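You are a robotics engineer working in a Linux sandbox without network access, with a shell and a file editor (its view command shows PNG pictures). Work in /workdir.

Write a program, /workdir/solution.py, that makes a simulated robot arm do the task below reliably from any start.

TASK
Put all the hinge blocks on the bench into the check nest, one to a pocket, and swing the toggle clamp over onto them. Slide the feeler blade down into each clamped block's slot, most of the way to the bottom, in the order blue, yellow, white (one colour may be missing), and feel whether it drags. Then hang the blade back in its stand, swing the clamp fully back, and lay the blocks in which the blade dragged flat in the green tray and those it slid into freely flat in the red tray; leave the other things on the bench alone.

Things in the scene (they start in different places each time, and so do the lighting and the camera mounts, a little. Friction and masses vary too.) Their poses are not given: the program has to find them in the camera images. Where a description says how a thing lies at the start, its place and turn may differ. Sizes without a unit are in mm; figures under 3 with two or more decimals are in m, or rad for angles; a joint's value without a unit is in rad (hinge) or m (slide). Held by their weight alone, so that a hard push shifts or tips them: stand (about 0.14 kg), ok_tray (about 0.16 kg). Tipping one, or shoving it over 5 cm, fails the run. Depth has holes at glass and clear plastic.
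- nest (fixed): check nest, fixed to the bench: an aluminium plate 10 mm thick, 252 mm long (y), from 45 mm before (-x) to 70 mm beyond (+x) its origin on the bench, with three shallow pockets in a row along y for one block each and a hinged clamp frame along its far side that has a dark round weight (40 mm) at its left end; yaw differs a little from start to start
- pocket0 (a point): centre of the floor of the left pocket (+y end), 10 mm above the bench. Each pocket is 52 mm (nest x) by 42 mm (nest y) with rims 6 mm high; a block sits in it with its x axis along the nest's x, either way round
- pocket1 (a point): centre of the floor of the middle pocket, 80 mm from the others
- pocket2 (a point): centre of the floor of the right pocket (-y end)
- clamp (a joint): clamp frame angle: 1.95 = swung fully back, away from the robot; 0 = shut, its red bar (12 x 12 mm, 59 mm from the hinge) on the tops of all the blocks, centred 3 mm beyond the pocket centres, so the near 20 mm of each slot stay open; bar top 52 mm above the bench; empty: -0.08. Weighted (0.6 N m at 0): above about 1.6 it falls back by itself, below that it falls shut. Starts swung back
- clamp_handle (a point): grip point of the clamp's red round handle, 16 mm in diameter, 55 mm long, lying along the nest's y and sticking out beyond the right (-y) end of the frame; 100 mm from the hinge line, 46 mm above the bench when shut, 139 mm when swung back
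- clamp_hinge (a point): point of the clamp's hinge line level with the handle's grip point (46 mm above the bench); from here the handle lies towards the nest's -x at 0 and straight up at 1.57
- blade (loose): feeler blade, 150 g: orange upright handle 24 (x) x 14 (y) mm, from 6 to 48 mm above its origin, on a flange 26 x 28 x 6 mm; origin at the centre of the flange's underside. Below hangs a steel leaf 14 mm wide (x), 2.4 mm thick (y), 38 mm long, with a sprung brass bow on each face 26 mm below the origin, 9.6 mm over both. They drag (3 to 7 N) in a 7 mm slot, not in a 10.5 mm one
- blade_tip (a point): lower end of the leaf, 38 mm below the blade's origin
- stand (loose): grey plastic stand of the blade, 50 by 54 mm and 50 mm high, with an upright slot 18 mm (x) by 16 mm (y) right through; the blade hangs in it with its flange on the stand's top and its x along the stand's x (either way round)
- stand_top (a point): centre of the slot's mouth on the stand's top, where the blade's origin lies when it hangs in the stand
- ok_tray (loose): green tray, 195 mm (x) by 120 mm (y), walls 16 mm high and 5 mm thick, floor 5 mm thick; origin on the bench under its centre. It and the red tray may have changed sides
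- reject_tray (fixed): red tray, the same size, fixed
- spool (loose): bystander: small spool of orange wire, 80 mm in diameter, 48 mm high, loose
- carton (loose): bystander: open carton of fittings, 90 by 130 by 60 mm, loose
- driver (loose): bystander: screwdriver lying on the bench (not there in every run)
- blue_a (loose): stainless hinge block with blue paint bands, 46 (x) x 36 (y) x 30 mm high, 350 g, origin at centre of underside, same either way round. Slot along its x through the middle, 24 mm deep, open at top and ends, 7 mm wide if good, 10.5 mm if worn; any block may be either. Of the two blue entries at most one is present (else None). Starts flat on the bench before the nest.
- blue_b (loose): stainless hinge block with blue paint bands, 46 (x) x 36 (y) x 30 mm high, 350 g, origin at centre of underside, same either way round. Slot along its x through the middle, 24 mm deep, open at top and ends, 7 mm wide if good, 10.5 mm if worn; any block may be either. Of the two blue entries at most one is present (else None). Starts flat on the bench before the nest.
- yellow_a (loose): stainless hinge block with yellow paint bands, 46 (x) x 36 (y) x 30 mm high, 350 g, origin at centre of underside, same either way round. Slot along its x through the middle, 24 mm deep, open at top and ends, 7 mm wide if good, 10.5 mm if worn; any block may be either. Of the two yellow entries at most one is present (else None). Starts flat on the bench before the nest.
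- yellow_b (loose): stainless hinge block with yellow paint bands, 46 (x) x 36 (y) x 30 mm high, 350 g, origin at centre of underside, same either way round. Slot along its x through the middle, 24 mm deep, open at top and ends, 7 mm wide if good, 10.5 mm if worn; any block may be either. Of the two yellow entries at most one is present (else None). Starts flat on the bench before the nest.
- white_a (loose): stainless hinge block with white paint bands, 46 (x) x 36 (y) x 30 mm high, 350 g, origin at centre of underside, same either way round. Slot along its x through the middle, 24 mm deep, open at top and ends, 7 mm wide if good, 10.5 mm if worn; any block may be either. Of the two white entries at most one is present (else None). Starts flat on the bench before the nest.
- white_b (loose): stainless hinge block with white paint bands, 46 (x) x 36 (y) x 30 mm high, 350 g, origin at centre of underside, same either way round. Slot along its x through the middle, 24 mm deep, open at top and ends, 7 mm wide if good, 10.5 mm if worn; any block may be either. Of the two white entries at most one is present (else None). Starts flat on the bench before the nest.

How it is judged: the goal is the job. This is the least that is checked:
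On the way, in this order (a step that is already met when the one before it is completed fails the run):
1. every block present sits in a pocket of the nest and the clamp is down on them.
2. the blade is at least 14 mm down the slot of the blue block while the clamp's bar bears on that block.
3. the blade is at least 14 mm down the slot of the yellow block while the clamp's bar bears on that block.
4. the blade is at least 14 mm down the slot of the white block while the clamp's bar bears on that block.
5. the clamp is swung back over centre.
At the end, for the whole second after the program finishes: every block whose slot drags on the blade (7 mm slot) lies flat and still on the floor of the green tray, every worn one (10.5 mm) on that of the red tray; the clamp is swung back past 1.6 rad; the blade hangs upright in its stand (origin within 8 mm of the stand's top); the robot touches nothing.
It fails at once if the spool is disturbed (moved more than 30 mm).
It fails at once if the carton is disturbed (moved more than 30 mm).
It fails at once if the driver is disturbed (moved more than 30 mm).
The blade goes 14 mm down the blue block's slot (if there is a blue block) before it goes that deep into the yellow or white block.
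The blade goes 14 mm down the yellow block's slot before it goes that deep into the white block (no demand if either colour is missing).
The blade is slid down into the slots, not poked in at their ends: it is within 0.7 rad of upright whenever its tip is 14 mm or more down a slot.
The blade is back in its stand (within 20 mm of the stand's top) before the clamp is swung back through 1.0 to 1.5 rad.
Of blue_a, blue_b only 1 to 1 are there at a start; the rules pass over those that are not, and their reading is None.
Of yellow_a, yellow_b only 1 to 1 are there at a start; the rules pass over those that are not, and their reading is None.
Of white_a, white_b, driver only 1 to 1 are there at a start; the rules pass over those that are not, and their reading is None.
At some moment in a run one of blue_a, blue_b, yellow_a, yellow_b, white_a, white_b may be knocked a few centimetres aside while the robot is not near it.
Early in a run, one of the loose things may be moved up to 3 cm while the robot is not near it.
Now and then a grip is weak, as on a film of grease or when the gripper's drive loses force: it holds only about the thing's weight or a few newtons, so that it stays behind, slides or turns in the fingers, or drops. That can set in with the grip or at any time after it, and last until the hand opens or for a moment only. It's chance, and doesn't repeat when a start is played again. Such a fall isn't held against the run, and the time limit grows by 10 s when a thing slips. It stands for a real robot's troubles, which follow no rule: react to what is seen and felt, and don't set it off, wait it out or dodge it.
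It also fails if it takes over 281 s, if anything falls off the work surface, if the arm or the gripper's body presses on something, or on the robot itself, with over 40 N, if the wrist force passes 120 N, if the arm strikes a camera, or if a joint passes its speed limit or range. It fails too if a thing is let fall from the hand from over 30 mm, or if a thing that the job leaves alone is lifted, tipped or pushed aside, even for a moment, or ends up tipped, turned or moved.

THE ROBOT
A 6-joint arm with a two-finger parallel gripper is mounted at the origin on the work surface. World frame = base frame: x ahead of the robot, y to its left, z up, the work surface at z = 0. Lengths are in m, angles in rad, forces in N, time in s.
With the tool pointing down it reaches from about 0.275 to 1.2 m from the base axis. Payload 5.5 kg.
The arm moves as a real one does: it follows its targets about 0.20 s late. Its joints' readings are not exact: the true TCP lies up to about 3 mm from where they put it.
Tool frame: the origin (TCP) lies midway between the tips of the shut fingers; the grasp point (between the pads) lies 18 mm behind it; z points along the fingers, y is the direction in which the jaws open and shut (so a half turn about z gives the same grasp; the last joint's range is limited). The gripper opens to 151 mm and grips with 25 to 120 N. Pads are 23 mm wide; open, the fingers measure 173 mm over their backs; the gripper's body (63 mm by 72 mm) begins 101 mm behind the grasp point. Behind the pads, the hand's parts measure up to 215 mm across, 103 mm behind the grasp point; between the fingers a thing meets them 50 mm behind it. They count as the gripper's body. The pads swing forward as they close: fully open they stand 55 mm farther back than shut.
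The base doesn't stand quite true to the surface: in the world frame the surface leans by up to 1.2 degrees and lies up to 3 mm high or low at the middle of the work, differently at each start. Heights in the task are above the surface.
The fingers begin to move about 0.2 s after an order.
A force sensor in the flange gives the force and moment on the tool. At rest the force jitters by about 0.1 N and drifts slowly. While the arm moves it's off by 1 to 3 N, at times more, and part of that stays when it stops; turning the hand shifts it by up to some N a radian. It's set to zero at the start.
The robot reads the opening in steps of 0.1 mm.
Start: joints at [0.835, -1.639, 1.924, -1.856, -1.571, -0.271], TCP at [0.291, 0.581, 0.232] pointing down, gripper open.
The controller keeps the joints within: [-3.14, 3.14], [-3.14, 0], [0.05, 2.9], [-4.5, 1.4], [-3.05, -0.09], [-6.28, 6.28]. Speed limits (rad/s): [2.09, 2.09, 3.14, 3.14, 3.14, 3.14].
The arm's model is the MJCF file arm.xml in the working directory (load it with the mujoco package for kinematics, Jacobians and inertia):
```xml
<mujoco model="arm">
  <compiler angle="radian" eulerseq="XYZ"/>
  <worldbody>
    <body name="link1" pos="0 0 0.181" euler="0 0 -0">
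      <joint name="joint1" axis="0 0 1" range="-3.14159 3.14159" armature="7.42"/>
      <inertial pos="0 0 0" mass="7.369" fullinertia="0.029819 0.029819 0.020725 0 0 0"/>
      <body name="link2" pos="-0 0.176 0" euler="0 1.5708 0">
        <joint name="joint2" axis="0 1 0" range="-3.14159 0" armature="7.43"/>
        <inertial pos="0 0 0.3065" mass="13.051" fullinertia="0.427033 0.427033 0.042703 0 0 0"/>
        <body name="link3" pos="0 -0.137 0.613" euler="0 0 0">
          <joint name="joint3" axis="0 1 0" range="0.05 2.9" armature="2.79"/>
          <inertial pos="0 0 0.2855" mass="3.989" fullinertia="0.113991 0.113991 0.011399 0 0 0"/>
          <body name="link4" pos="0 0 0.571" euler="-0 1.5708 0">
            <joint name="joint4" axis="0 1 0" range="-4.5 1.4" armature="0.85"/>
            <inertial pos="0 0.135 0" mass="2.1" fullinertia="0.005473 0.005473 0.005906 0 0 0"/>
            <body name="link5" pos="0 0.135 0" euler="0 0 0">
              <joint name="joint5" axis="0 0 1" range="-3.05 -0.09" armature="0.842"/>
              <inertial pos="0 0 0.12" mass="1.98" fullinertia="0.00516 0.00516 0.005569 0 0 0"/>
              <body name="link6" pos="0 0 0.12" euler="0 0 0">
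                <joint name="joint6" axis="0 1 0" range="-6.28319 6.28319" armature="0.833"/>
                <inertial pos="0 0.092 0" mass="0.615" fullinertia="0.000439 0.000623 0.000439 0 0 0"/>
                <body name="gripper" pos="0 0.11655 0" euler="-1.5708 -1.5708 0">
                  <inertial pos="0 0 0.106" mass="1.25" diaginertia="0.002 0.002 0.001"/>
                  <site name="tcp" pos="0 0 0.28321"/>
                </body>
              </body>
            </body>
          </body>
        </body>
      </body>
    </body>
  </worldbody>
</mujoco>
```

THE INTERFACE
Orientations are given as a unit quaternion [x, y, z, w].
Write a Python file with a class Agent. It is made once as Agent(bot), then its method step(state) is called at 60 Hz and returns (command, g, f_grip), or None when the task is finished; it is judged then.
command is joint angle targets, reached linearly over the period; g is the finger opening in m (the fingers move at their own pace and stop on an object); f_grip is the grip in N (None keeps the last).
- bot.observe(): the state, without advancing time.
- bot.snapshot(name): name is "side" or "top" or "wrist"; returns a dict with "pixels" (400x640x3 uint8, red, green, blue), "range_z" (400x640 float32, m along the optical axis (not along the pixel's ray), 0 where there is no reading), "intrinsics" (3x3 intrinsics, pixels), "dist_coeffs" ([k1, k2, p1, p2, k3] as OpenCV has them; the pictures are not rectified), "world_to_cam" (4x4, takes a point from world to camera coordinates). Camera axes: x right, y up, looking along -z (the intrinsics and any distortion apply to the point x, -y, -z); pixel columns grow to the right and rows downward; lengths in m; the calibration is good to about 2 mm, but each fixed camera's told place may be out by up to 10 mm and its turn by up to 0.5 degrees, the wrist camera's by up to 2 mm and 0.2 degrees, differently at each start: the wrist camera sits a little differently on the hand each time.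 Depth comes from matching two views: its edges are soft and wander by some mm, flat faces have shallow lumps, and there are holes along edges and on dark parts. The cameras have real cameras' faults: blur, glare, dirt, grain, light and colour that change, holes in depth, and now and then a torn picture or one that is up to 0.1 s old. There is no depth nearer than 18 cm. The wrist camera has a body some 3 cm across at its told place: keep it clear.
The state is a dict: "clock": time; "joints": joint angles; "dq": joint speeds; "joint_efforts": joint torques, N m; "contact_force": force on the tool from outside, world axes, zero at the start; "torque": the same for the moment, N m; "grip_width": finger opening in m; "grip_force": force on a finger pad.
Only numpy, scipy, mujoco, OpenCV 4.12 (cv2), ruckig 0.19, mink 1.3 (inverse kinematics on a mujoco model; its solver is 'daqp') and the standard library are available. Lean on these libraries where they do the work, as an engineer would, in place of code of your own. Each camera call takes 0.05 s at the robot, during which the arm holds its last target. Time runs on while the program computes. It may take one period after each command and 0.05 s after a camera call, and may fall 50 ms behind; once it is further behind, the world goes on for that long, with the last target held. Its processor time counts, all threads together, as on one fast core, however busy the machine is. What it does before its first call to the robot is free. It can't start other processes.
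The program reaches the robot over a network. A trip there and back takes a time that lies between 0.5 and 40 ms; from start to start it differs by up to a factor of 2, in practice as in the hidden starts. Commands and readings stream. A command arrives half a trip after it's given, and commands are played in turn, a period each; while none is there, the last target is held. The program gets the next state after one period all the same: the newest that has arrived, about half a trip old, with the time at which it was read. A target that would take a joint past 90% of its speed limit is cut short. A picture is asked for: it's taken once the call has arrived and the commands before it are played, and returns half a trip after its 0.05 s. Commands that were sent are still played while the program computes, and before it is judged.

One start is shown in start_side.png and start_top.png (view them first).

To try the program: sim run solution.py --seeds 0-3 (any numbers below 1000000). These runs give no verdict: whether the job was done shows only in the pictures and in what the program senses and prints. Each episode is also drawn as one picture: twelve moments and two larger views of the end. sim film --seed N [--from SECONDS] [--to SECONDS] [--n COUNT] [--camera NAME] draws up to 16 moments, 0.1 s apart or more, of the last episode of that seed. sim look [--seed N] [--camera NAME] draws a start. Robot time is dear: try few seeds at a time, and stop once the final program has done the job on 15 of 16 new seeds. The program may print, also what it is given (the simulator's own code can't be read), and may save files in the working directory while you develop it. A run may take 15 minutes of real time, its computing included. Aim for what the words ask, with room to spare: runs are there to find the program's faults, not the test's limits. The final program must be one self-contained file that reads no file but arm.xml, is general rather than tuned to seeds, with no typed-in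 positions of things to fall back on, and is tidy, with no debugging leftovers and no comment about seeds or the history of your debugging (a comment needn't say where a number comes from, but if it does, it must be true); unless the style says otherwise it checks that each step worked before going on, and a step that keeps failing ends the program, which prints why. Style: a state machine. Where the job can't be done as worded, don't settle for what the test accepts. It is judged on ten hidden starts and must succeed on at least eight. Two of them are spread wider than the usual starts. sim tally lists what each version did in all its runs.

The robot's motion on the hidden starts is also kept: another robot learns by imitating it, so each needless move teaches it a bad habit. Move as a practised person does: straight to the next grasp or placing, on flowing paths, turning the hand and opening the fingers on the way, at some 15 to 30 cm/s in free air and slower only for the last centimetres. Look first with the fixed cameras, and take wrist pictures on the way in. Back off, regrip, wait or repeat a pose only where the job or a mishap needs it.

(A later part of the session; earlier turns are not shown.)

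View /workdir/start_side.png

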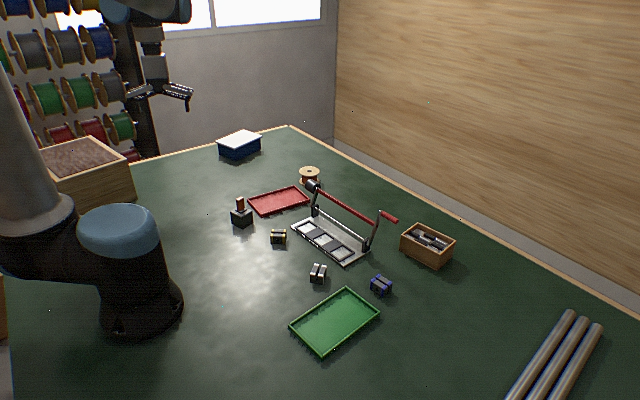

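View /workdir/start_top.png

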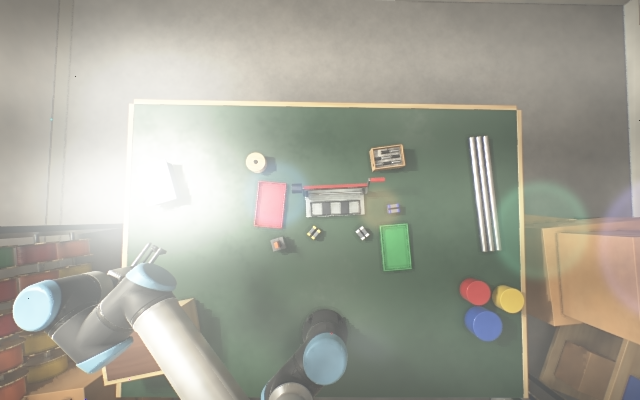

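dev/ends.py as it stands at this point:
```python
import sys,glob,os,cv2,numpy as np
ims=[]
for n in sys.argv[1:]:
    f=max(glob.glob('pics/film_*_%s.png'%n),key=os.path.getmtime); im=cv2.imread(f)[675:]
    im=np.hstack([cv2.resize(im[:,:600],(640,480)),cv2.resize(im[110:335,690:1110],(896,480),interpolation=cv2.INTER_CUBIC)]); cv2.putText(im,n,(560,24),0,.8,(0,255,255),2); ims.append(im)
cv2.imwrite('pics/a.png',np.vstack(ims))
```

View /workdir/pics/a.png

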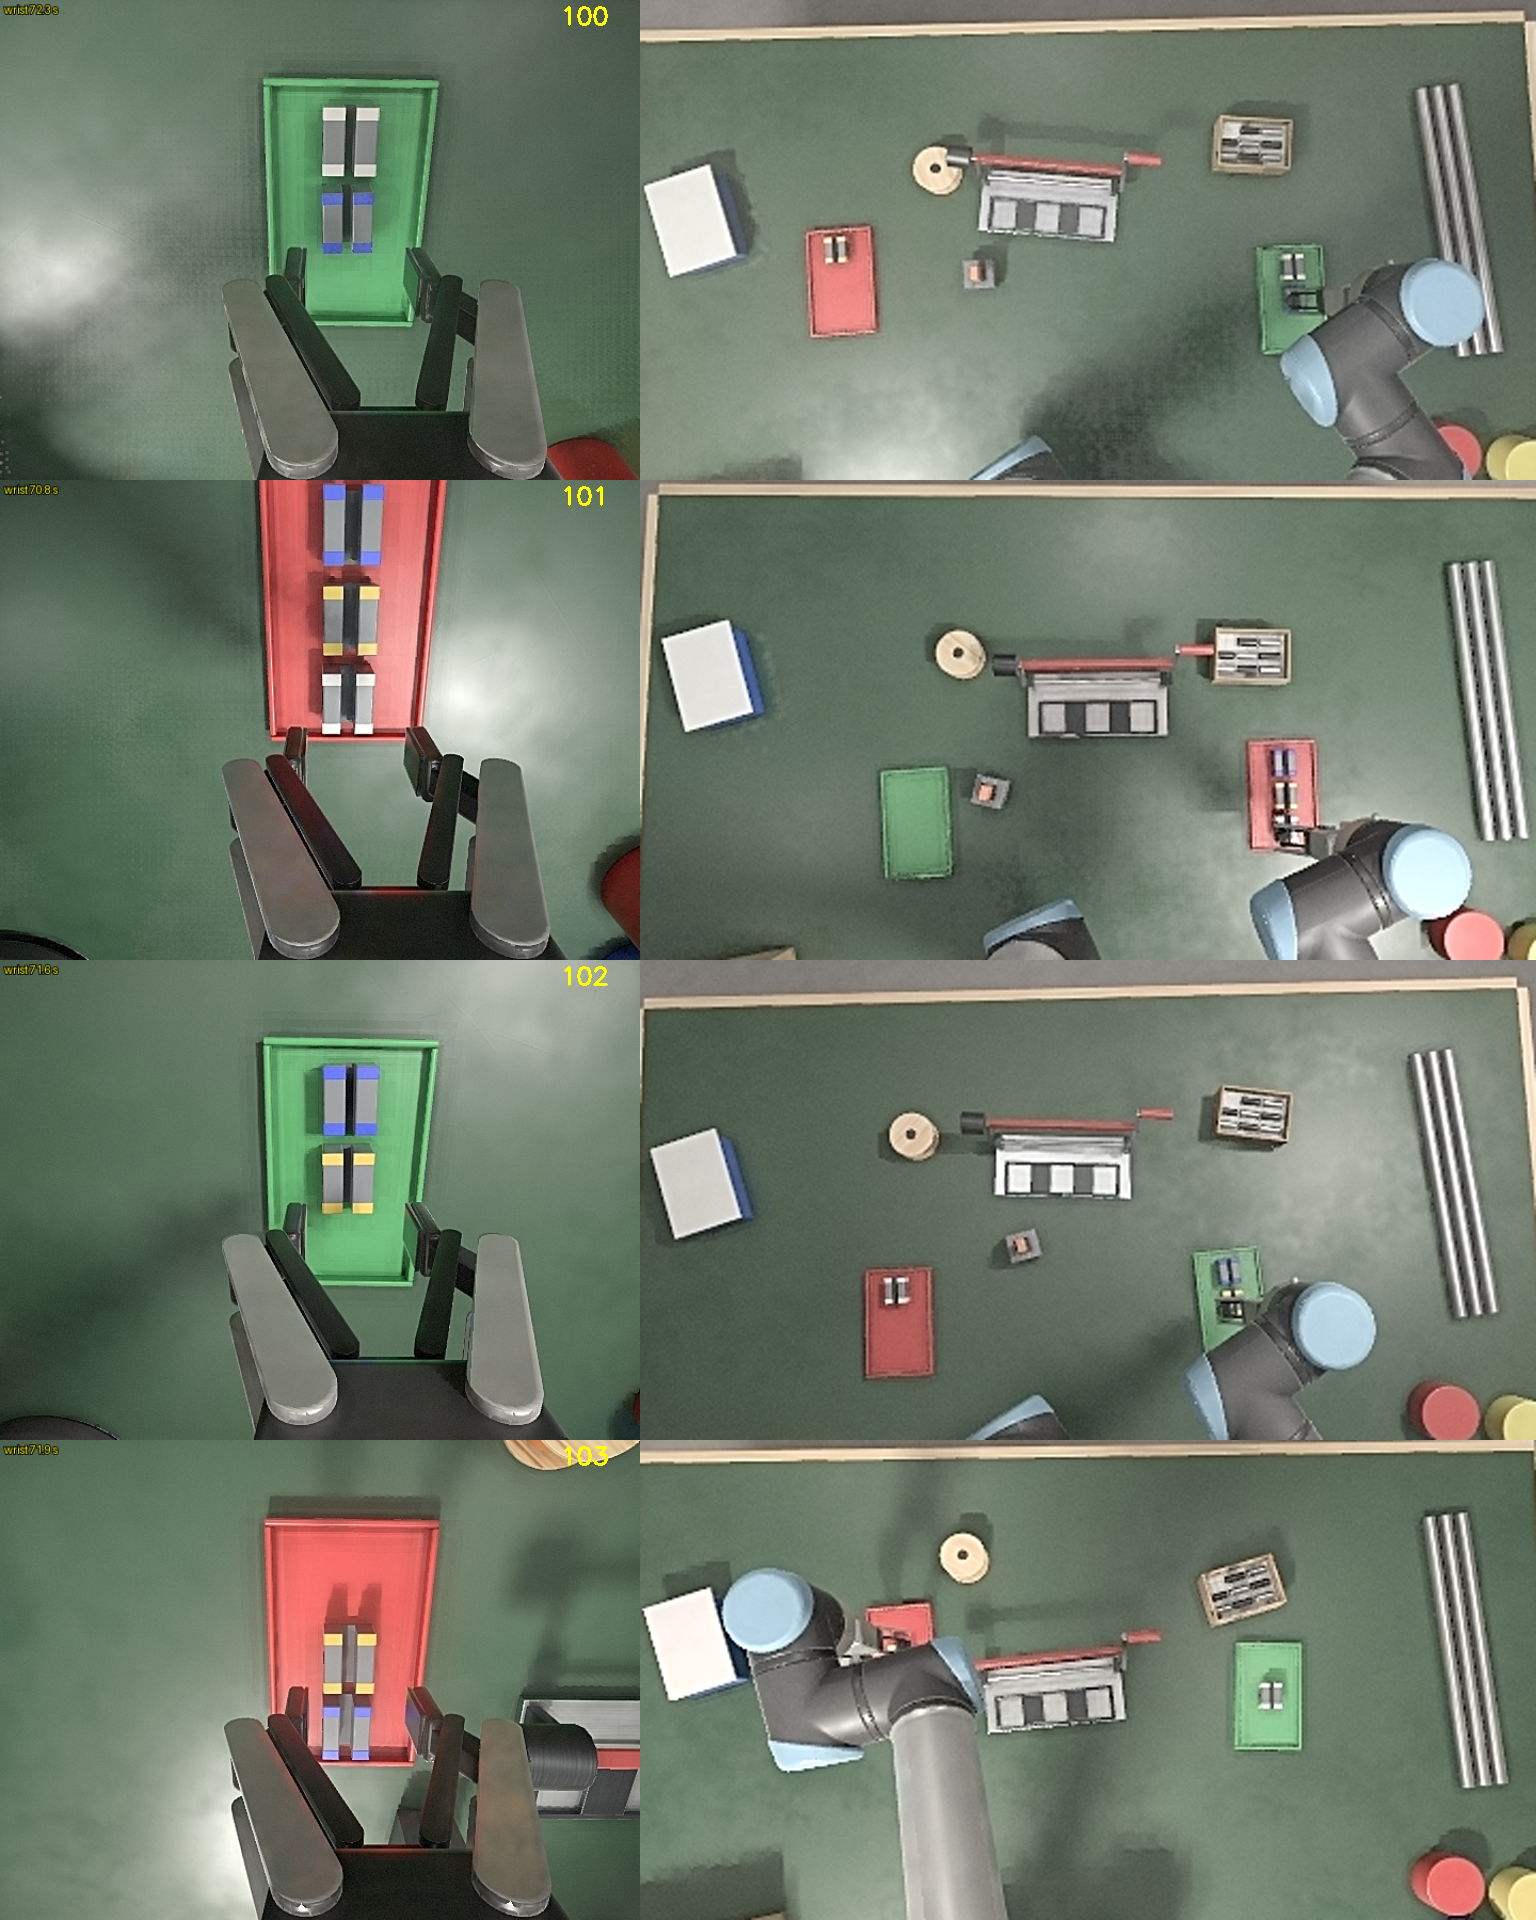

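```bash
cd /workdir; export OPENBLAS_NUM_THREADS=1; sim run solution.py --seeds 104-109 > data/final2.txt 2>&1; grep -v " s  \(pick\|seat\|lay_in\|gauge\|survey\|approach\|shut\|open\|hang\|take_bl\|final\)" data/final2.txt | cut -c1-200; python dev/ends.py 104 105 106; cp pics/a.png pics/c.png; python dev/ends.py 107 108 109
```

View /workdir/pics/c.png

View /workdir/pics/a.png

```text
seed 104: ran (53.32 s, 0.11 s of it while the program computed)
  peaks (forces smoothed over 0.04 s; joint_speed as a share of its limit): {'wrist_N': 22.52, 'joint_speed': 0.73}
  printed:
      25.4 s  blue block: drag 5.9 N, for the green tray
      28.6 s  yellow block: drag 0.0 N, for the red tray
      51.9 s  finished: blue block in the green tray, yellow block in the red tray
seed 105: ran (70.74 s, 0.12 s of it while the program computed)
  peaks (forces smoothed over 0.04 s; joint_speed as a share of its limit): {'wrist_N': 25.61, 'joint_speed': 0.68}
  printed:
      33.4 s  blue block: drag 5.4 N, for the green tray
      34.7 s  setback: the grip on the blade is giving way
      36.9 s  yellow block: drag 5.9 N, for the green tray
      40.2 s  white block: drag 5.4 N, for the green tray
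      69.3 s  finished: blue block in the green tray, white block in the green tray, yellow block in the green tray
seed 106: ran (71.69 s, 0.12 s of it while the program computed)
  peaks (forces smoothed over 0.04 s; joint_speed as a share of its limit): {'wrist_N': 25.94, 'joint_speed': 0.73}
  printed:
      31.8 s  blue block: drag 4.7 N, for the green tray
      35.1 s  yellow block: drag 4.8 N, for the green tray
      38.6 s  white block: drag 0.2 N, for the red tray
      70.3 s  finished: blue block in the green tray, yellow block in the green tray, white block in the red tray
seed 107: ran (72.31 s, 0.12 s of it while the program computed)
  peaks (forces smoothed over 0.04 s; joint_speed as a share of its limit): {'wrist_N': 24.86, 'joint_speed': 0.66}
  printed:
      33.0 s  blue block: drag 0.8 N, for the red tray
      36.2 s  yellow block: drag 0.5 N, for the red tray
      39.5 s  white block: drag 5.5 N, for the green tray
      70.9 s  finished: white block in the green tray, blue block in the red tray, yellow block in the red tray
seed 108: ran (70.23 s, 0.12 s of it while the program computed)
  peaks (forces smoothed over 0.04 s; joint_speed as a share of its limit): {'wrist_N': 22.92, 'joint_speed': 0.62}
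  printed:
      31.5 s  blue block: drag 5.1 N, for the green tray
      35.0 s  yellow block: drag 5.5 N, for the green tray
      38.2 s  white block: drag 5.2 N, for the green tray
      68.8 s  finished: yellow block in the green tray, blue block in the green tray, white block in the green tray
seed 109: ran (72.58 s, 0.11 s of it while the program computed)
  peaks (forces smoothed over 0.04 s; joint_speed as a share of its limit): {'wrist_N': 29.67, 'joint_speed': 0.6}
  printed:
      32.2 s  blue block: drag 5.7 N, for the green tray
      35.5 s  yellow block: drag 5.6 N, for the green tray
      39.0 s  white block: drag 5.7 N, for the green tray
      71.2 s  finished: blue block in the green tray, white block in the green tray, yellow block in the green tray
seed 104 drawn, picture: /workdir/pics/film_66_104.png
seed 105 drawn, picture: /workdir/pics/film_66_105.png
seed 106 drawn, picture: /workdir/pics/film_66_106.png
seed 107 drawn, picture: /workdir/pics/film_66_107.png
seed 108 drawn, picture: /workdir/pics/film_66_108.png
seed 109 drawn, picture: /workdir/pics/film_66_109.png
6 run
```

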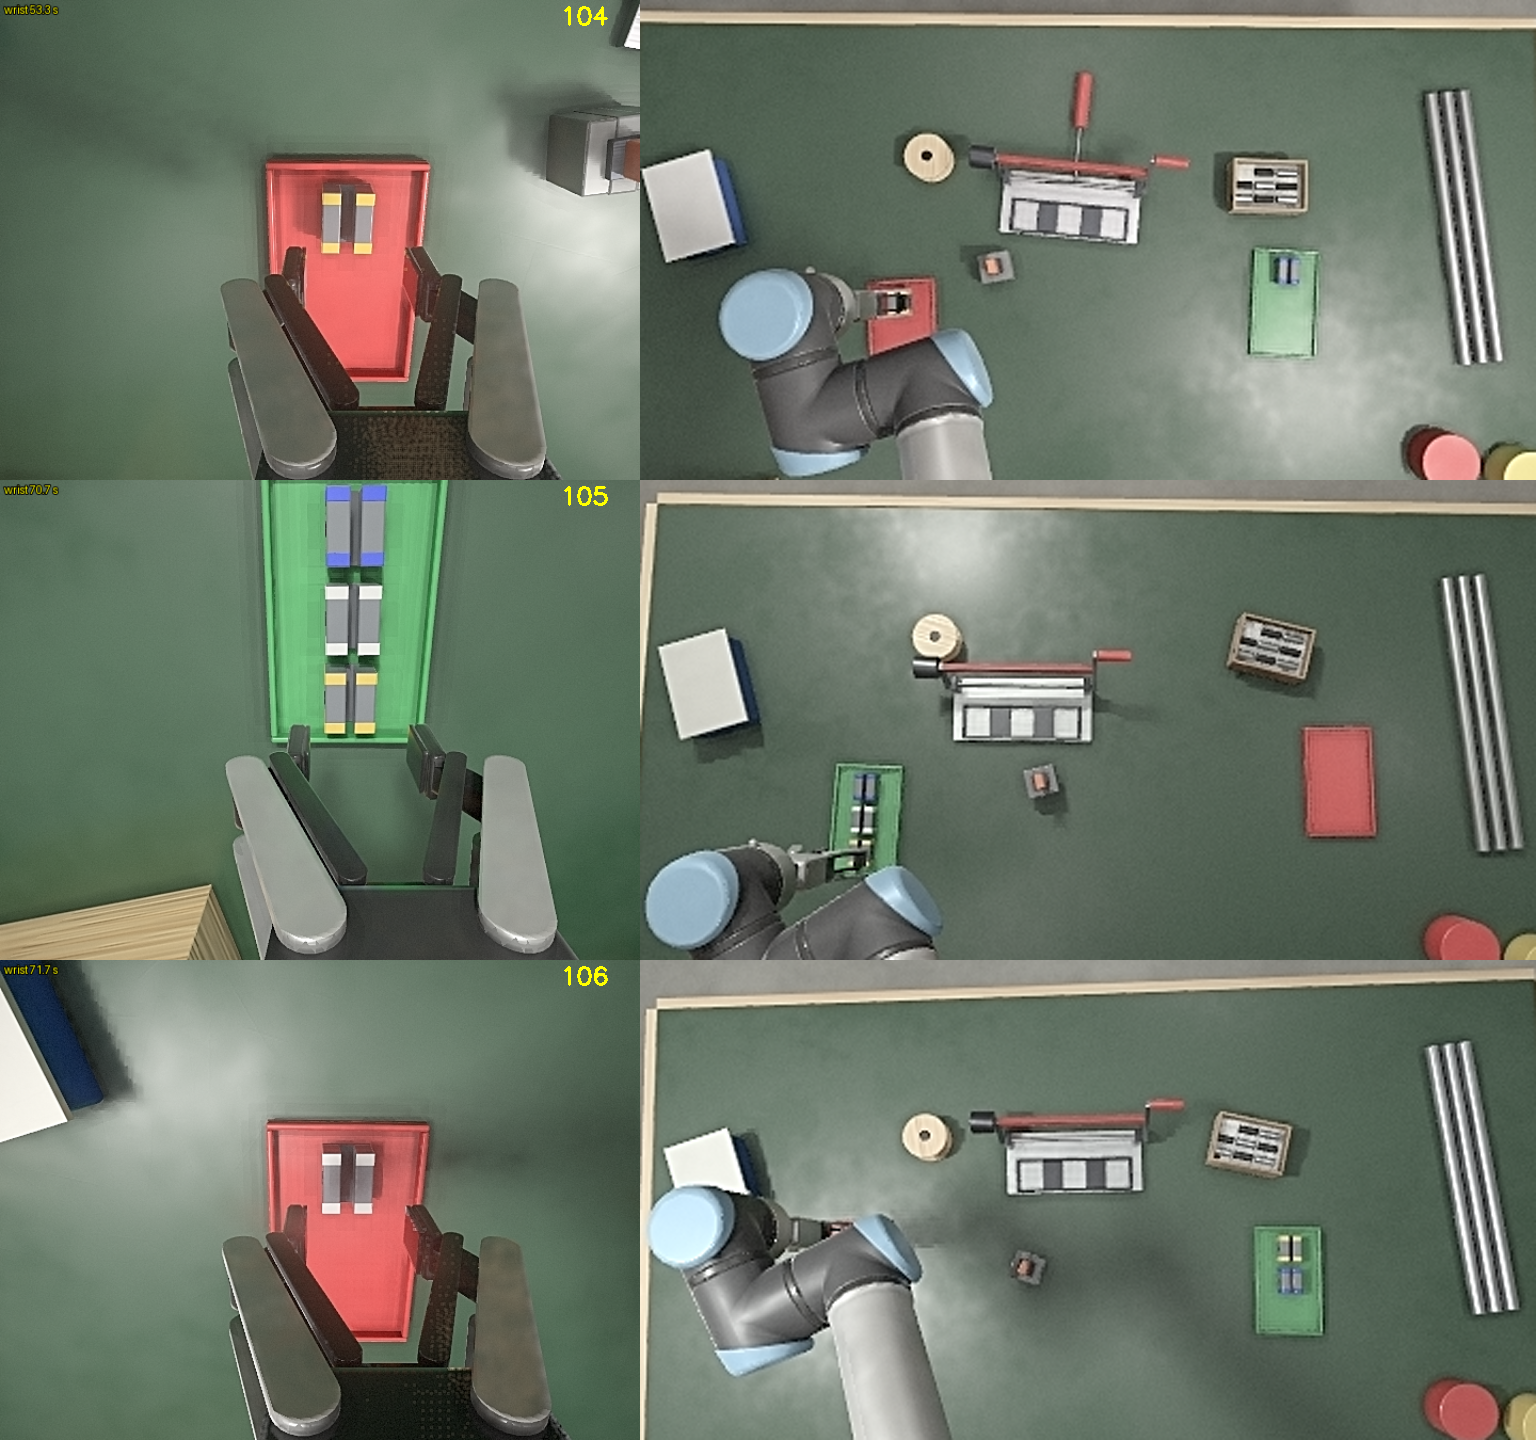

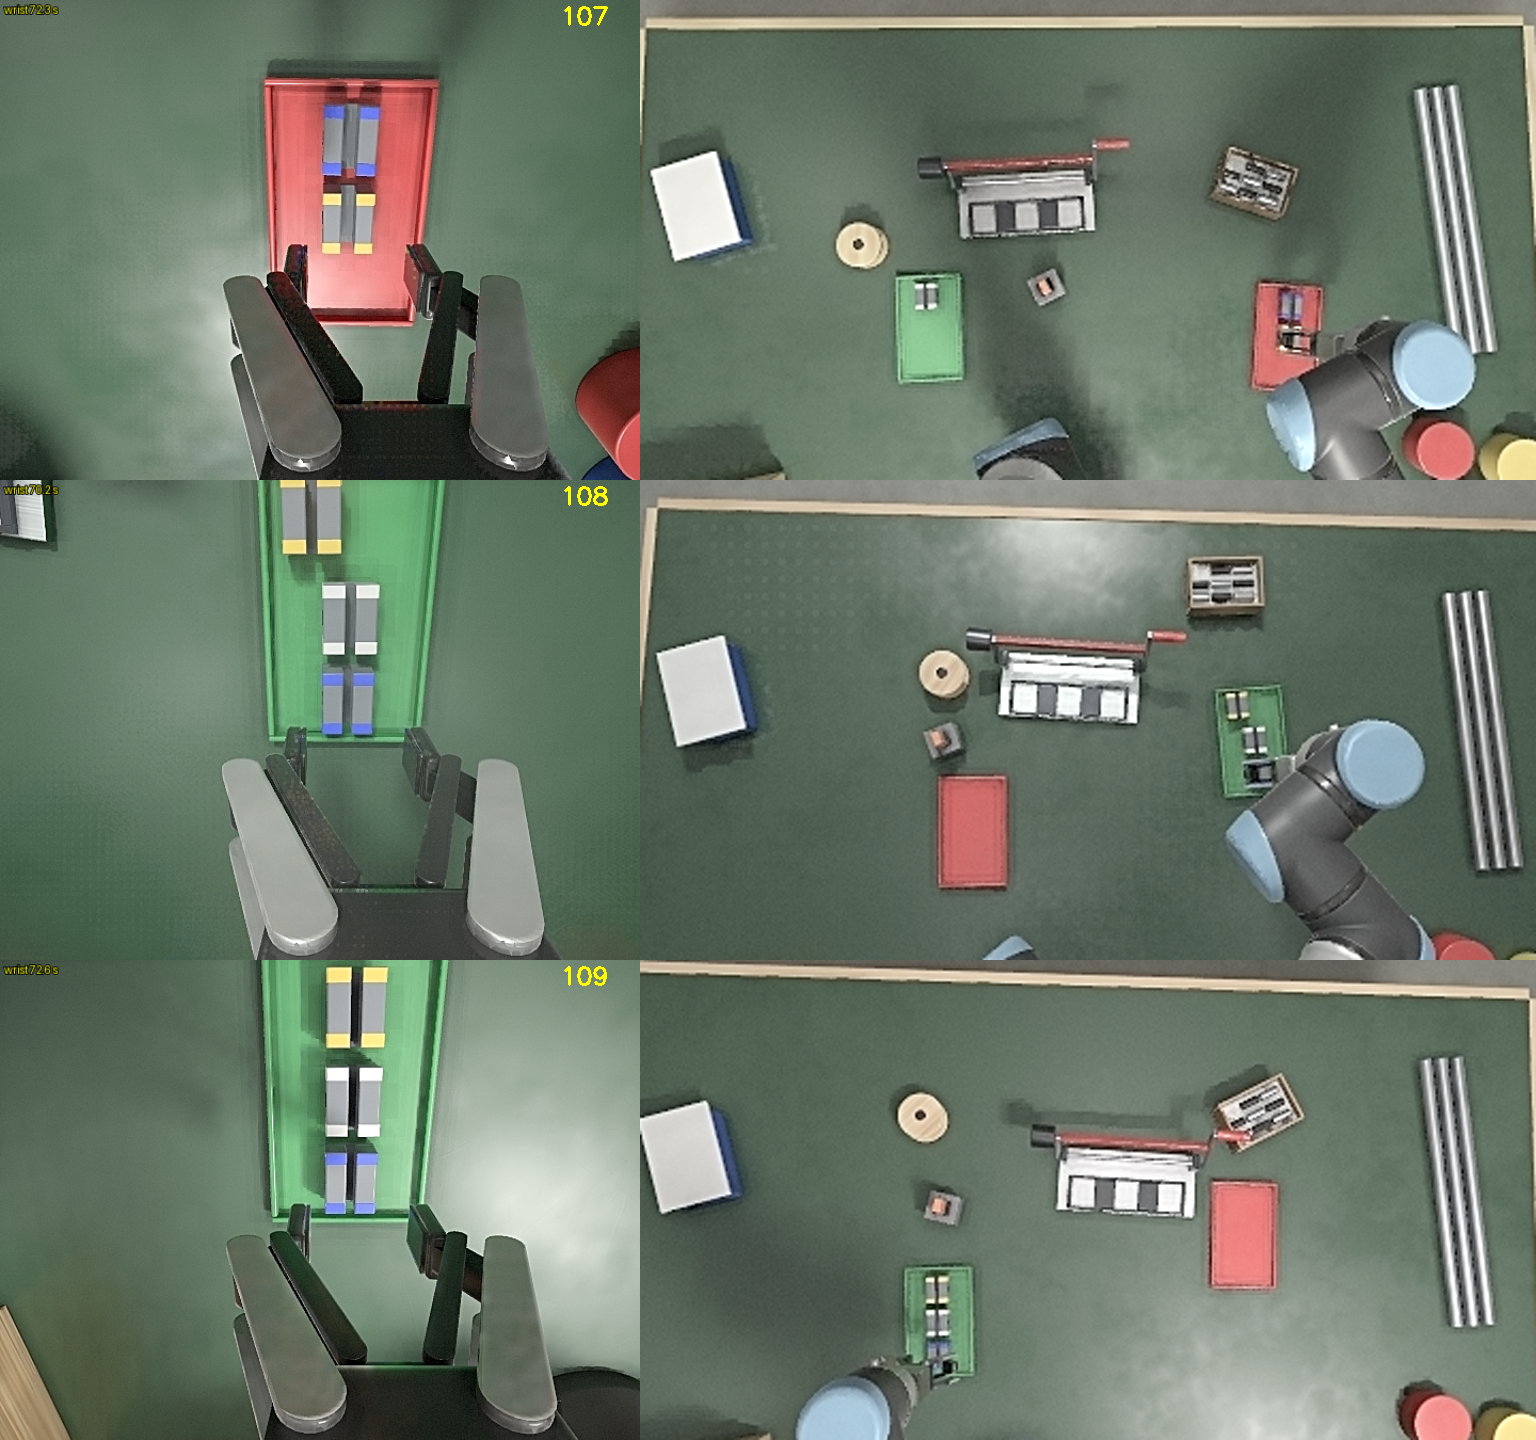

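```bash
cd /workdir; export OPENBLAS_NUM_THREADS=1; sim run solution.py --seeds 110-115 > data/final3.txt 2>&1; grep -v " s  \(pick\|seat\|lay_in\|gauge\|survey\|approach\|shut\|open\|hang\|take_bl\|final\)" data/final3.txt | cut -c1-200; python dev/ends.py 110 111 112; cp pics/a.png pics/c.png; python dev/ends.py 113 114 115; sim tally | tail -7
```

View /workdir/pics/c.png

View /workdir/pics/a.png

```text
seed 110: ran (55.57 s, 0.11 s of it while the program computed)
  peaks (forces smoothed over 0.04 s; joint_speed as a share of its limit): {'wrist_N': 36.91, 'joint_speed': 0.64}
  printed:
      26.3 s  blue block: drag 0.1 N, for the red tray
      29.5 s  yellow block: drag 0.1 N, for the red tray
      54.2 s  finished: yellow block in the red tray, blue block in the red tray
seed 111: ran (56.23 s, 0.1 s of it while the program computed)
  peaks (forces smoothed over 0.04 s; joint_speed as a share of its limit): {'wrist_N': 20.96, 'joint_speed': 0.66}
  printed:
      26.9 s  blue block: drag 5.9 N, for the green tray
      30.1 s  yellow block: drag 0.1 N, for the red tray
      54.8 s  finished: blue block in the green tray, yellow block in the red tray
seed 112: ran (70.91 s, 0.12 s of it while the program computed)
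  peaks (forces smoothed over 0.04 s; joint_speed as a share of its limit): {'wrist_N': 21.28, 'joint_speed': 0.66}
  printed:
      31.9 s  blue block: drag 5.5 N, for the green tray
      35.0 s  yellow block: drag 0.0 N, for the red tray
      38.2 s  white block: drag 0.0 N, for the red tray
      69.5 s  finished: yellow block in the red tray, white block in the red tray, blue block in the green tray
seed 113: ran (78.28 s, 0.09 s of it while the program computed)
  peaks (forces smoothed over 0.04 s; joint_speed as a share of its limit): {'wrist_N': 22.44, 'joint_speed': 0.57}
  printed:
      10.8 s  setback: the yellow block slipped out of the fingers
      36.3 s  blue block: drag 0.1 N, for the red tray
      39.6 s  yellow block: drag 5.6 N, for the green tray
      42.8 s  white block: drag 5.4 N, for the green tray
      76.9 s  finished: yellow block in the green tray, blue block in the red tray, white block in the green tray
seed 114: ran (55.2 s, 0.09 s of it while the program computed)
  peaks (forces smoothed over 0.04 s; joint_speed as a share of its limit): {'wrist_N': 64.55, 'joint_speed': 0.58}
  printed:
       9.8 s  the blue block has moved: looking again from straight above it
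      27.3 s  blue block: drag 4.9 N, for the green tray
      30.5 s  yellow block: drag 0.0 N, for the red tray
      53.8 s  finished: blue block in the green tray, yellow block in the red tray
seed 115: ran (82.55 s, 0.13 s of it while the program computed)
  peaks (forces smoothed over 0.04 s; joint_speed as a share of its limit): {'wrist_N': 59.43, 'joint_speed': 0.58}
  printed:
      20.0 s  setback: the blue block met something 4 mm above its place
      21.5 s  setback: the blue block met something 6 mm above its place
      33.4 s  setback: the blade slipped out of the fingers
      39.6 s  blue block: drag 0.3 N, for the red tray
      42.8 s  yellow block: drag 0.1 N, for the red tray
      46.0 s  white block: drag 0.2 N, for the red tray
      81.2 s  finished: white block in the red tray, blue block in the red tray, yellow block in the red tray
seed 110 drawn, picture: /workdir/pics/film_72_110.png
seed 111 drawn, picture: /workdir/pics/film_72_111.png
seed 112 drawn, picture: /workdir/pics/film_72_112.png
seed 113 drawn, picture: /workdir/pics/film_72_113.png
seed 114 drawn, picture: /workdir/pics/film_72_114.png
seed 115 drawn, picture: /workdir/pics/film_72_115.png
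6 run
version 12, dev/trial.py: 4 runs, on seeds 11,14-16; peak wrist force 39 N, highest fall 89 mm, largest shift of a thing to be left alone 0 mm
version 13, dev/trial.py: 8 runs, on seeds 20-27; peak wrist force 56 N, highest fall 0 mm, largest shift of a thing to be left alone 0 mm
version 14, dev/trial.py: 3 runs, on seeds 15,17-18; peak wrist force 53 N, highest fall 64 mm, largest shift of a thing to be left alone 0 mm
version 15, dev/trial.py: 2 runs, on seeds 17,19; peak wrist force 30 N, highest fall 70 mm, largest shift of a thing to be left alone 0 mm
version 16, dev/trial.py: 4 runs, on seeds 30-33; peak wrist force 97 N, highest fall 56 mm, largest shift of a thing to be left alone 0 mm
version 17, dev/trial.py: 2 runs, on seeds 31,34; peak wrist force 47 N, highest fall 43 mm, largest shift of a thing to be left alone 0 mm
version 18, solution.py as it stands: 16 runs, on seeds 100-115; peak wrist force 64 N, highest fall 0 mm, largest shift of a thing to be left alone 0 mm
```

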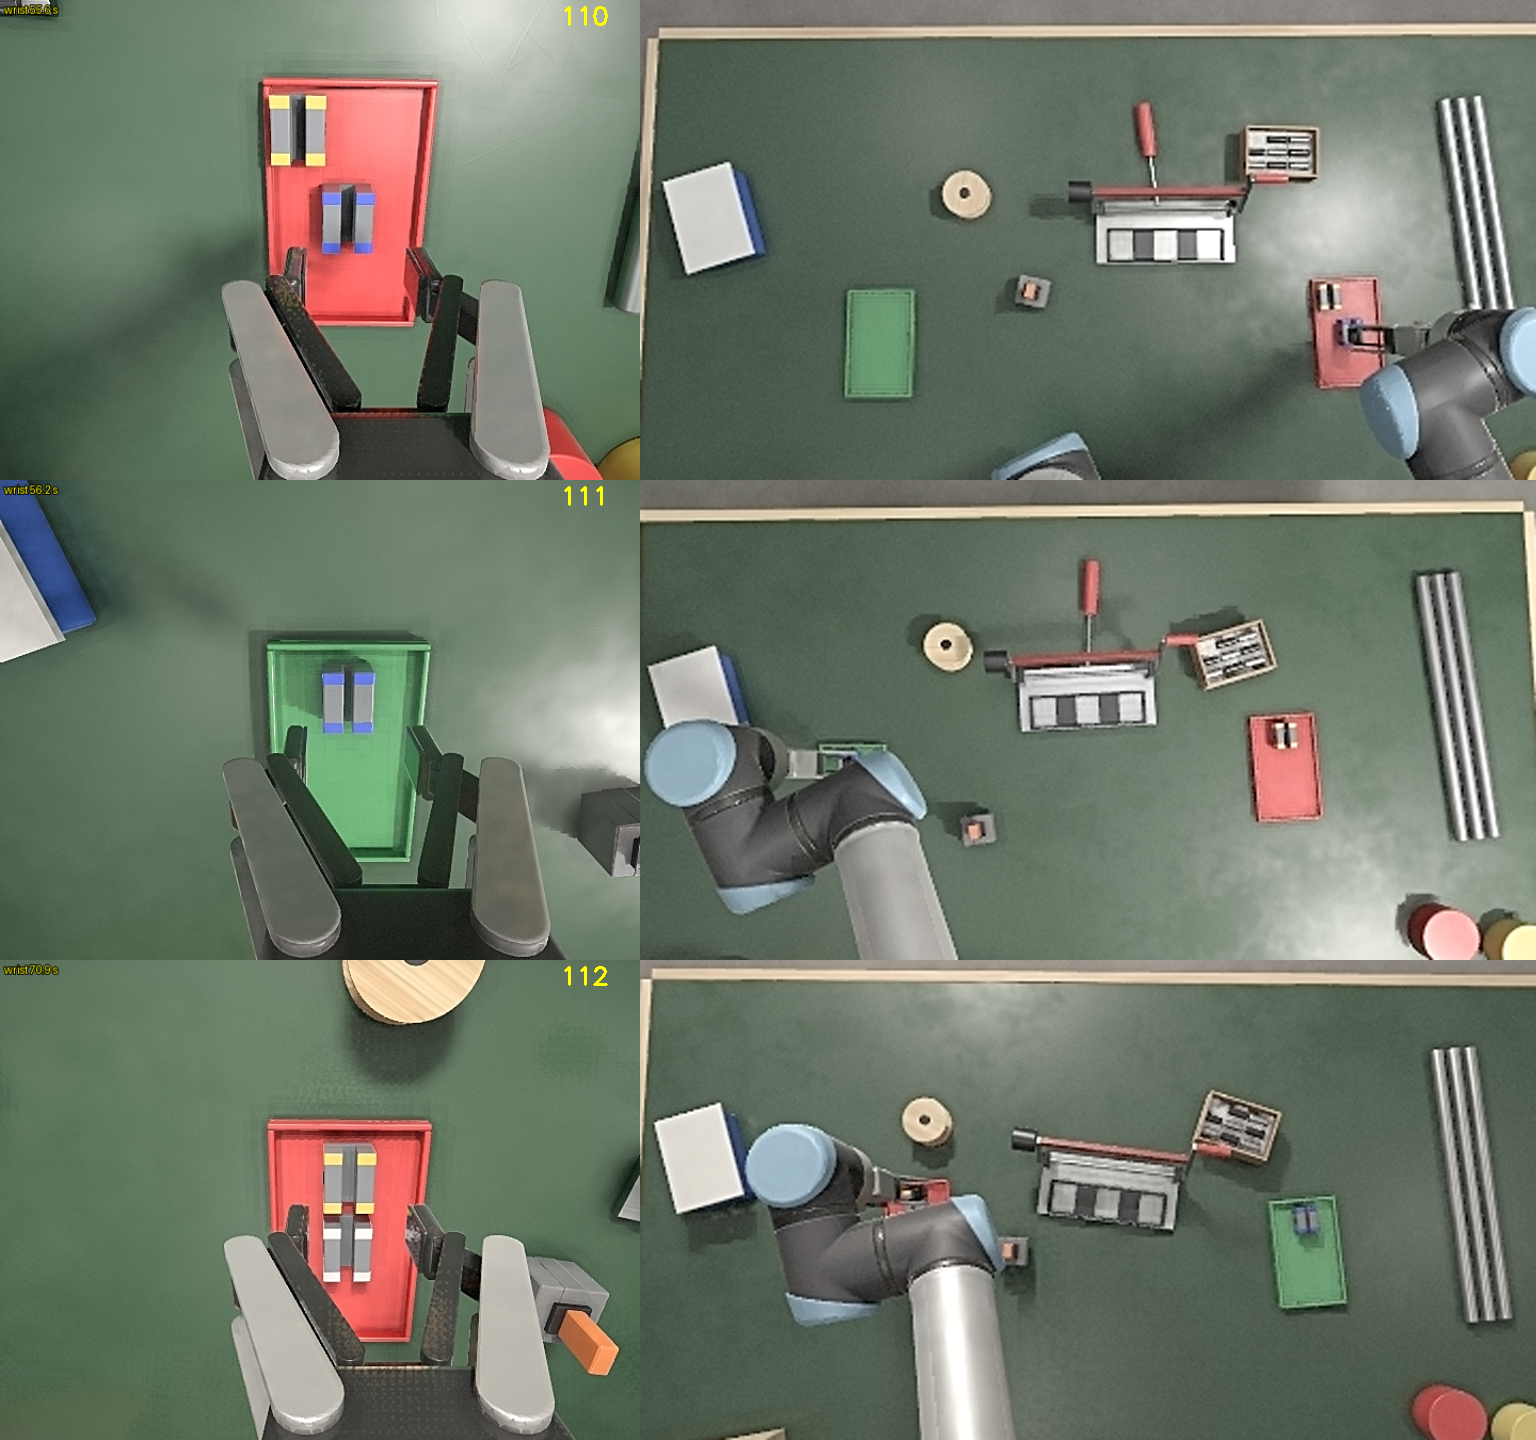

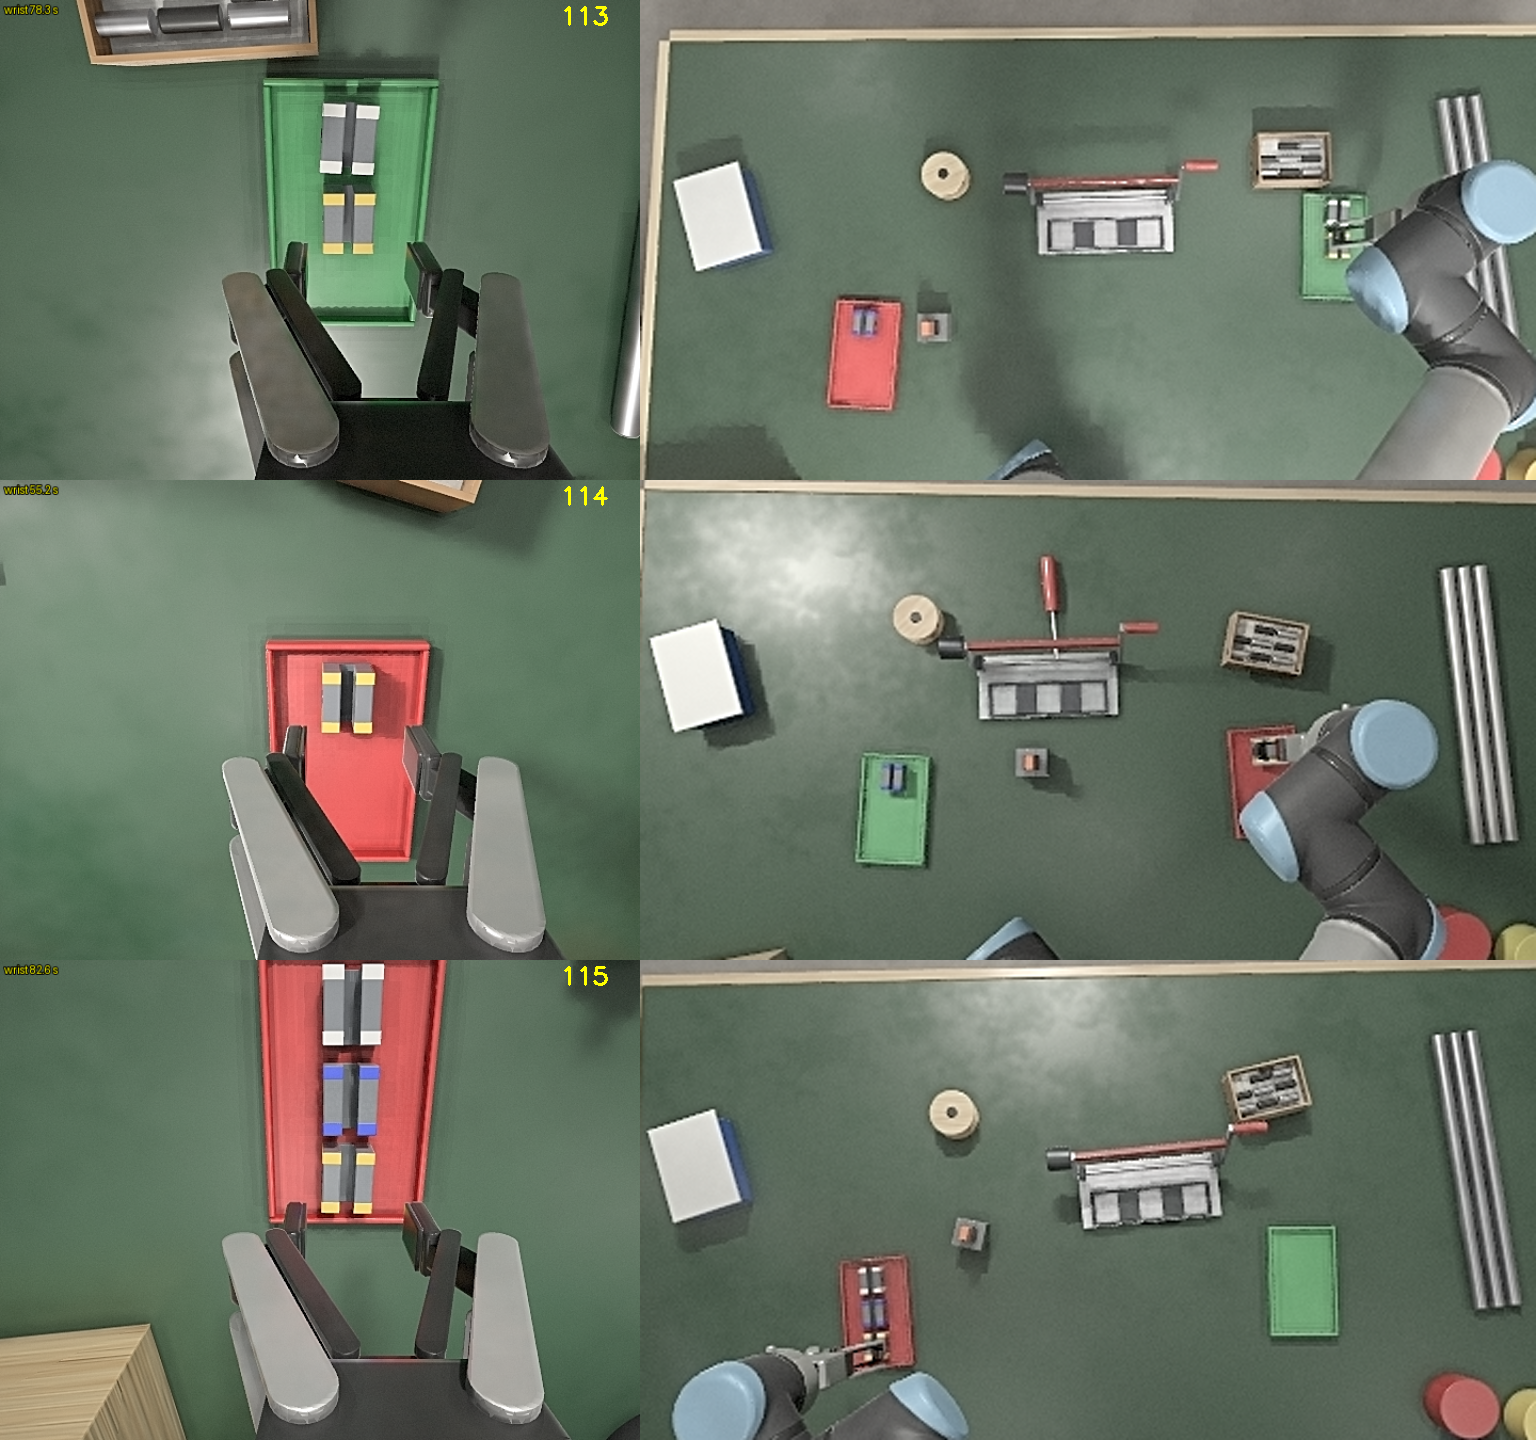

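```bash
cd /workdir; sed -n '/seed 114: ran/,/seed 110 drawn/p' data/final3.txt | cut -c1-100; sim film --seed 114 --from 7.5 --to 13.5 --n 16 --camera wrist; sim film --seed 115 --from 16.5 --to 24 --n 16 --camera wrist; ls -t pics | head -2; python - <<'EOF'
import glob,os,cv2,numpy as np
f=sorted(glob.glob('pics/part_*'),key=os.path.getmtime)[-2:]
cv2.imwrite('pics/a.png',np.vstack([cv2.imread(x) for x in f]))
EOF
```

View /workdir/pics/a.png

```text
seed 114: ran (55.2 s, 0.09 s of it while the program computed)
  peaks (forces smoothed over 0.04 s; joint_speed as a share of its limit): {'wrist_N': 64.55, 'join
  printed:
       0.0 s  survey
       0.4 s  approach
       2.8 s  pick yellow block
       5.1 s  seat yellow block
       8.1 s  pick blue block
       9.8 s  the blue block has moved: looking again from straight above it
       9.8 s  pick blue block
      11.8 s  seat blue block
      15.2 s  shut_clamp
      20.6 s  take_blade
      23.7 s  gauge blue block
      27.3 s  blue block: drag 4.9 N, for the green tray
      27.3 s  gauge yellow block
      30.5 s  yellow block: drag 0.0 N, for the red tray
      30.5 s  hang_blade
      33.6 s  open_clamp
      39.0 s  pick blue block
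      42.5 s  lay_in_tray blue block
      46.2 s  pick yellow block
      49.5 s  lay_in_tray yellow block
      53.1 s  final_check
      53.8 s  finished: blue block in the green tray, yellow block in the red tray
seed 115: ran (82.55 s, 0.13 s of it while the program computed)
  peaks (forces smoothed over 0.04 s; joint_speed as a share of its limit): {'wrist_N': 59.43, 'join
  printed:
       0.0 s  survey
       0.4 s  approach
       2.6 s  pick yellow block
       4.7 s  seat yellow block
       7.5 s  pick white block
      10.0 s  seat white block
      12.8 s  pick blue block
      16.4 s  seat blue block
      20.0 s  setback: the blue block met something 4 mm above its place
      20.0 s  seat blue block
      21.5 s  setback: the blue block met something 6 mm above its place
      21.5 s  seat blue block
      23.3 s  shut_clamp
      28.8 s  take_blade
      32.8 s  gauge blue block
      33.4 s  setback: the blade slipped out of the fingers
      33.7 s  take_blade
      35.8 s  gauge blue block
      39.6 s  blue block: drag 0.3 N, for the red tray
      39.6 s  gauge yellow block
      42.8 s  yellow block: drag 0.1 N, for the red tray
      42.8 s  gauge white block
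      46.0 s  white block: drag 0.2 N, for the red tray
      46.0 s  hang_blade
      50.1 s  open_clamp
      56.4 s  pick white block
      59.7 s  lay_in_tray white block
      64.2 s  pick blue block
      68.2 s  lay_in_tray blue block
      72.3 s  pick yellow block
      76.3 s  lay_in_tray yellow block
      80.5 s  final_check
      81.2 s  finished: white block in the red tray, blue block in the red tray, yellow block in the
seed 110 drawn, picture: /workdir/pics/film_72_110.png
picture: /workdir/pics/part_4_114.png
picture: /workdir/pics/part_5_115.png
part_5_115.png
part_4_114.png
```

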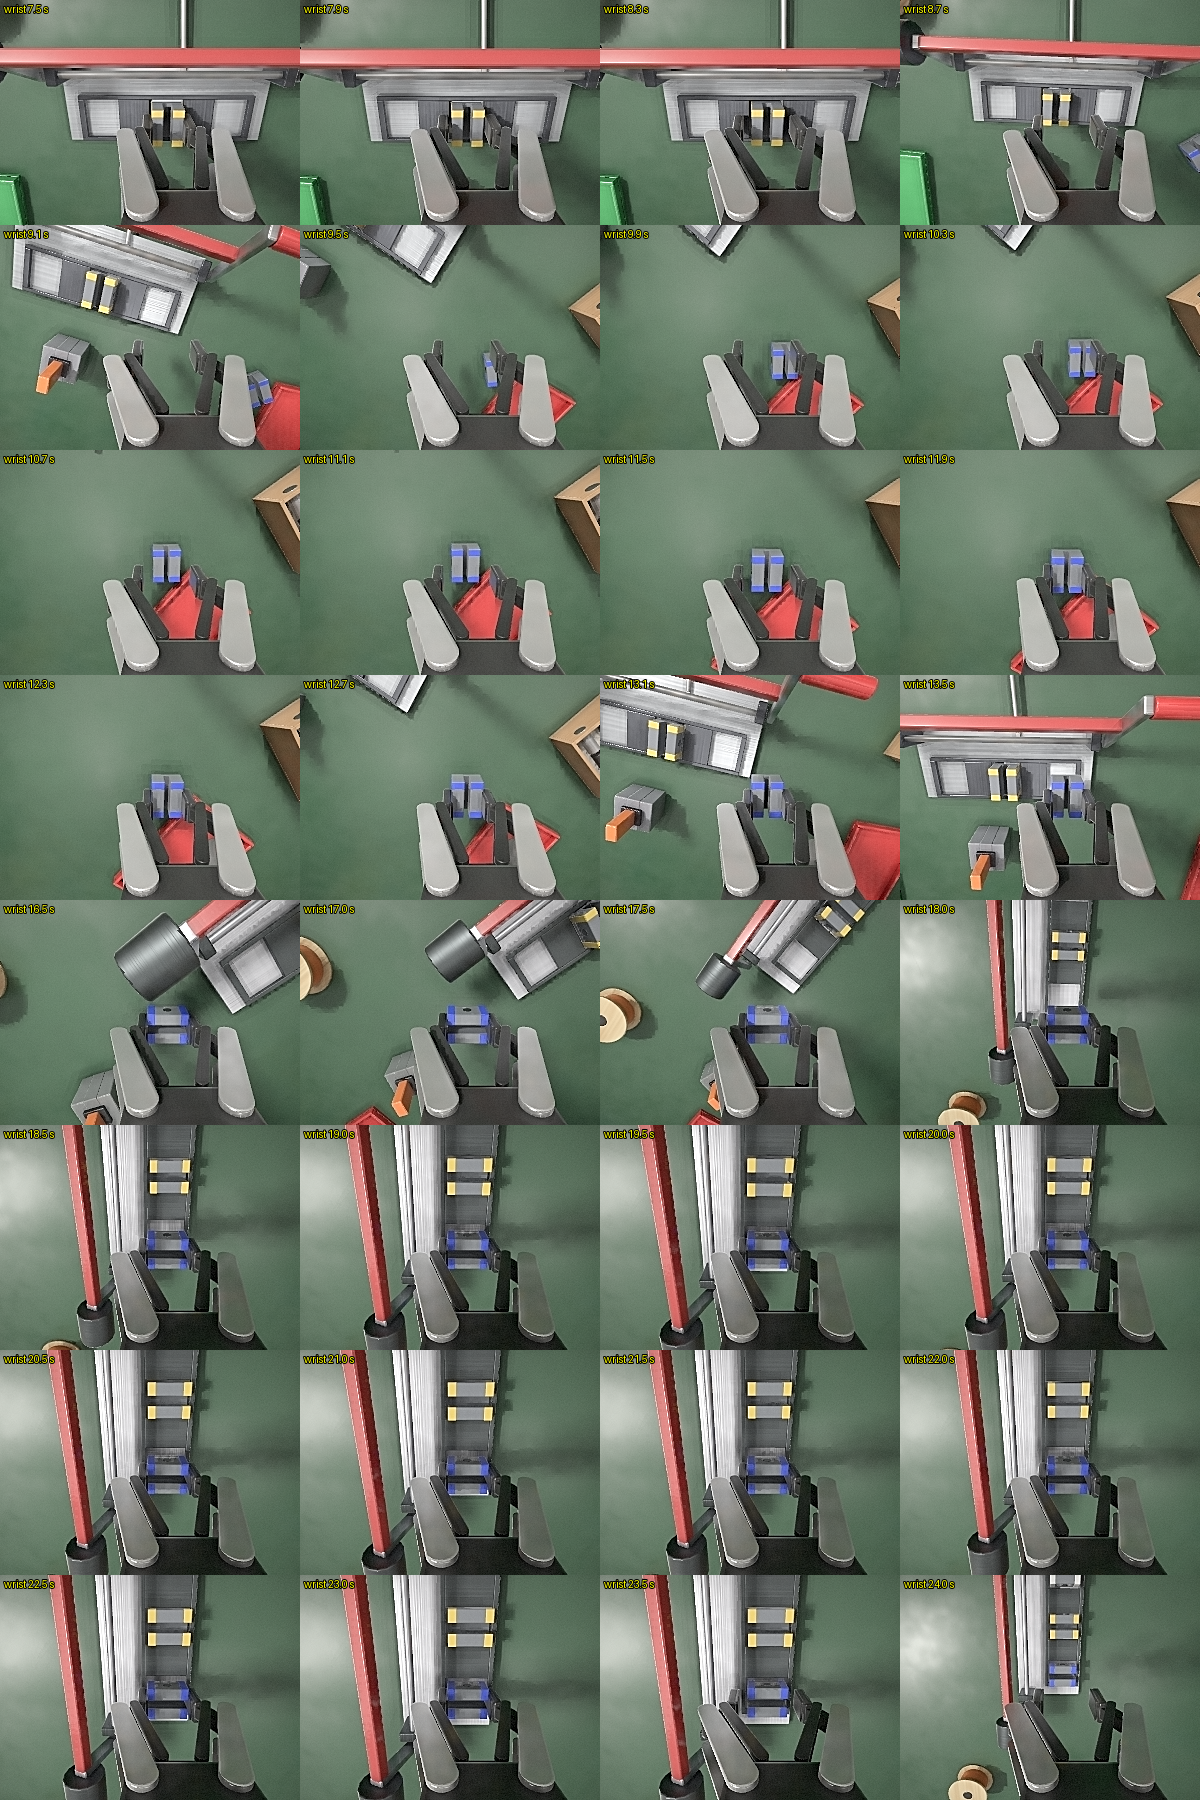

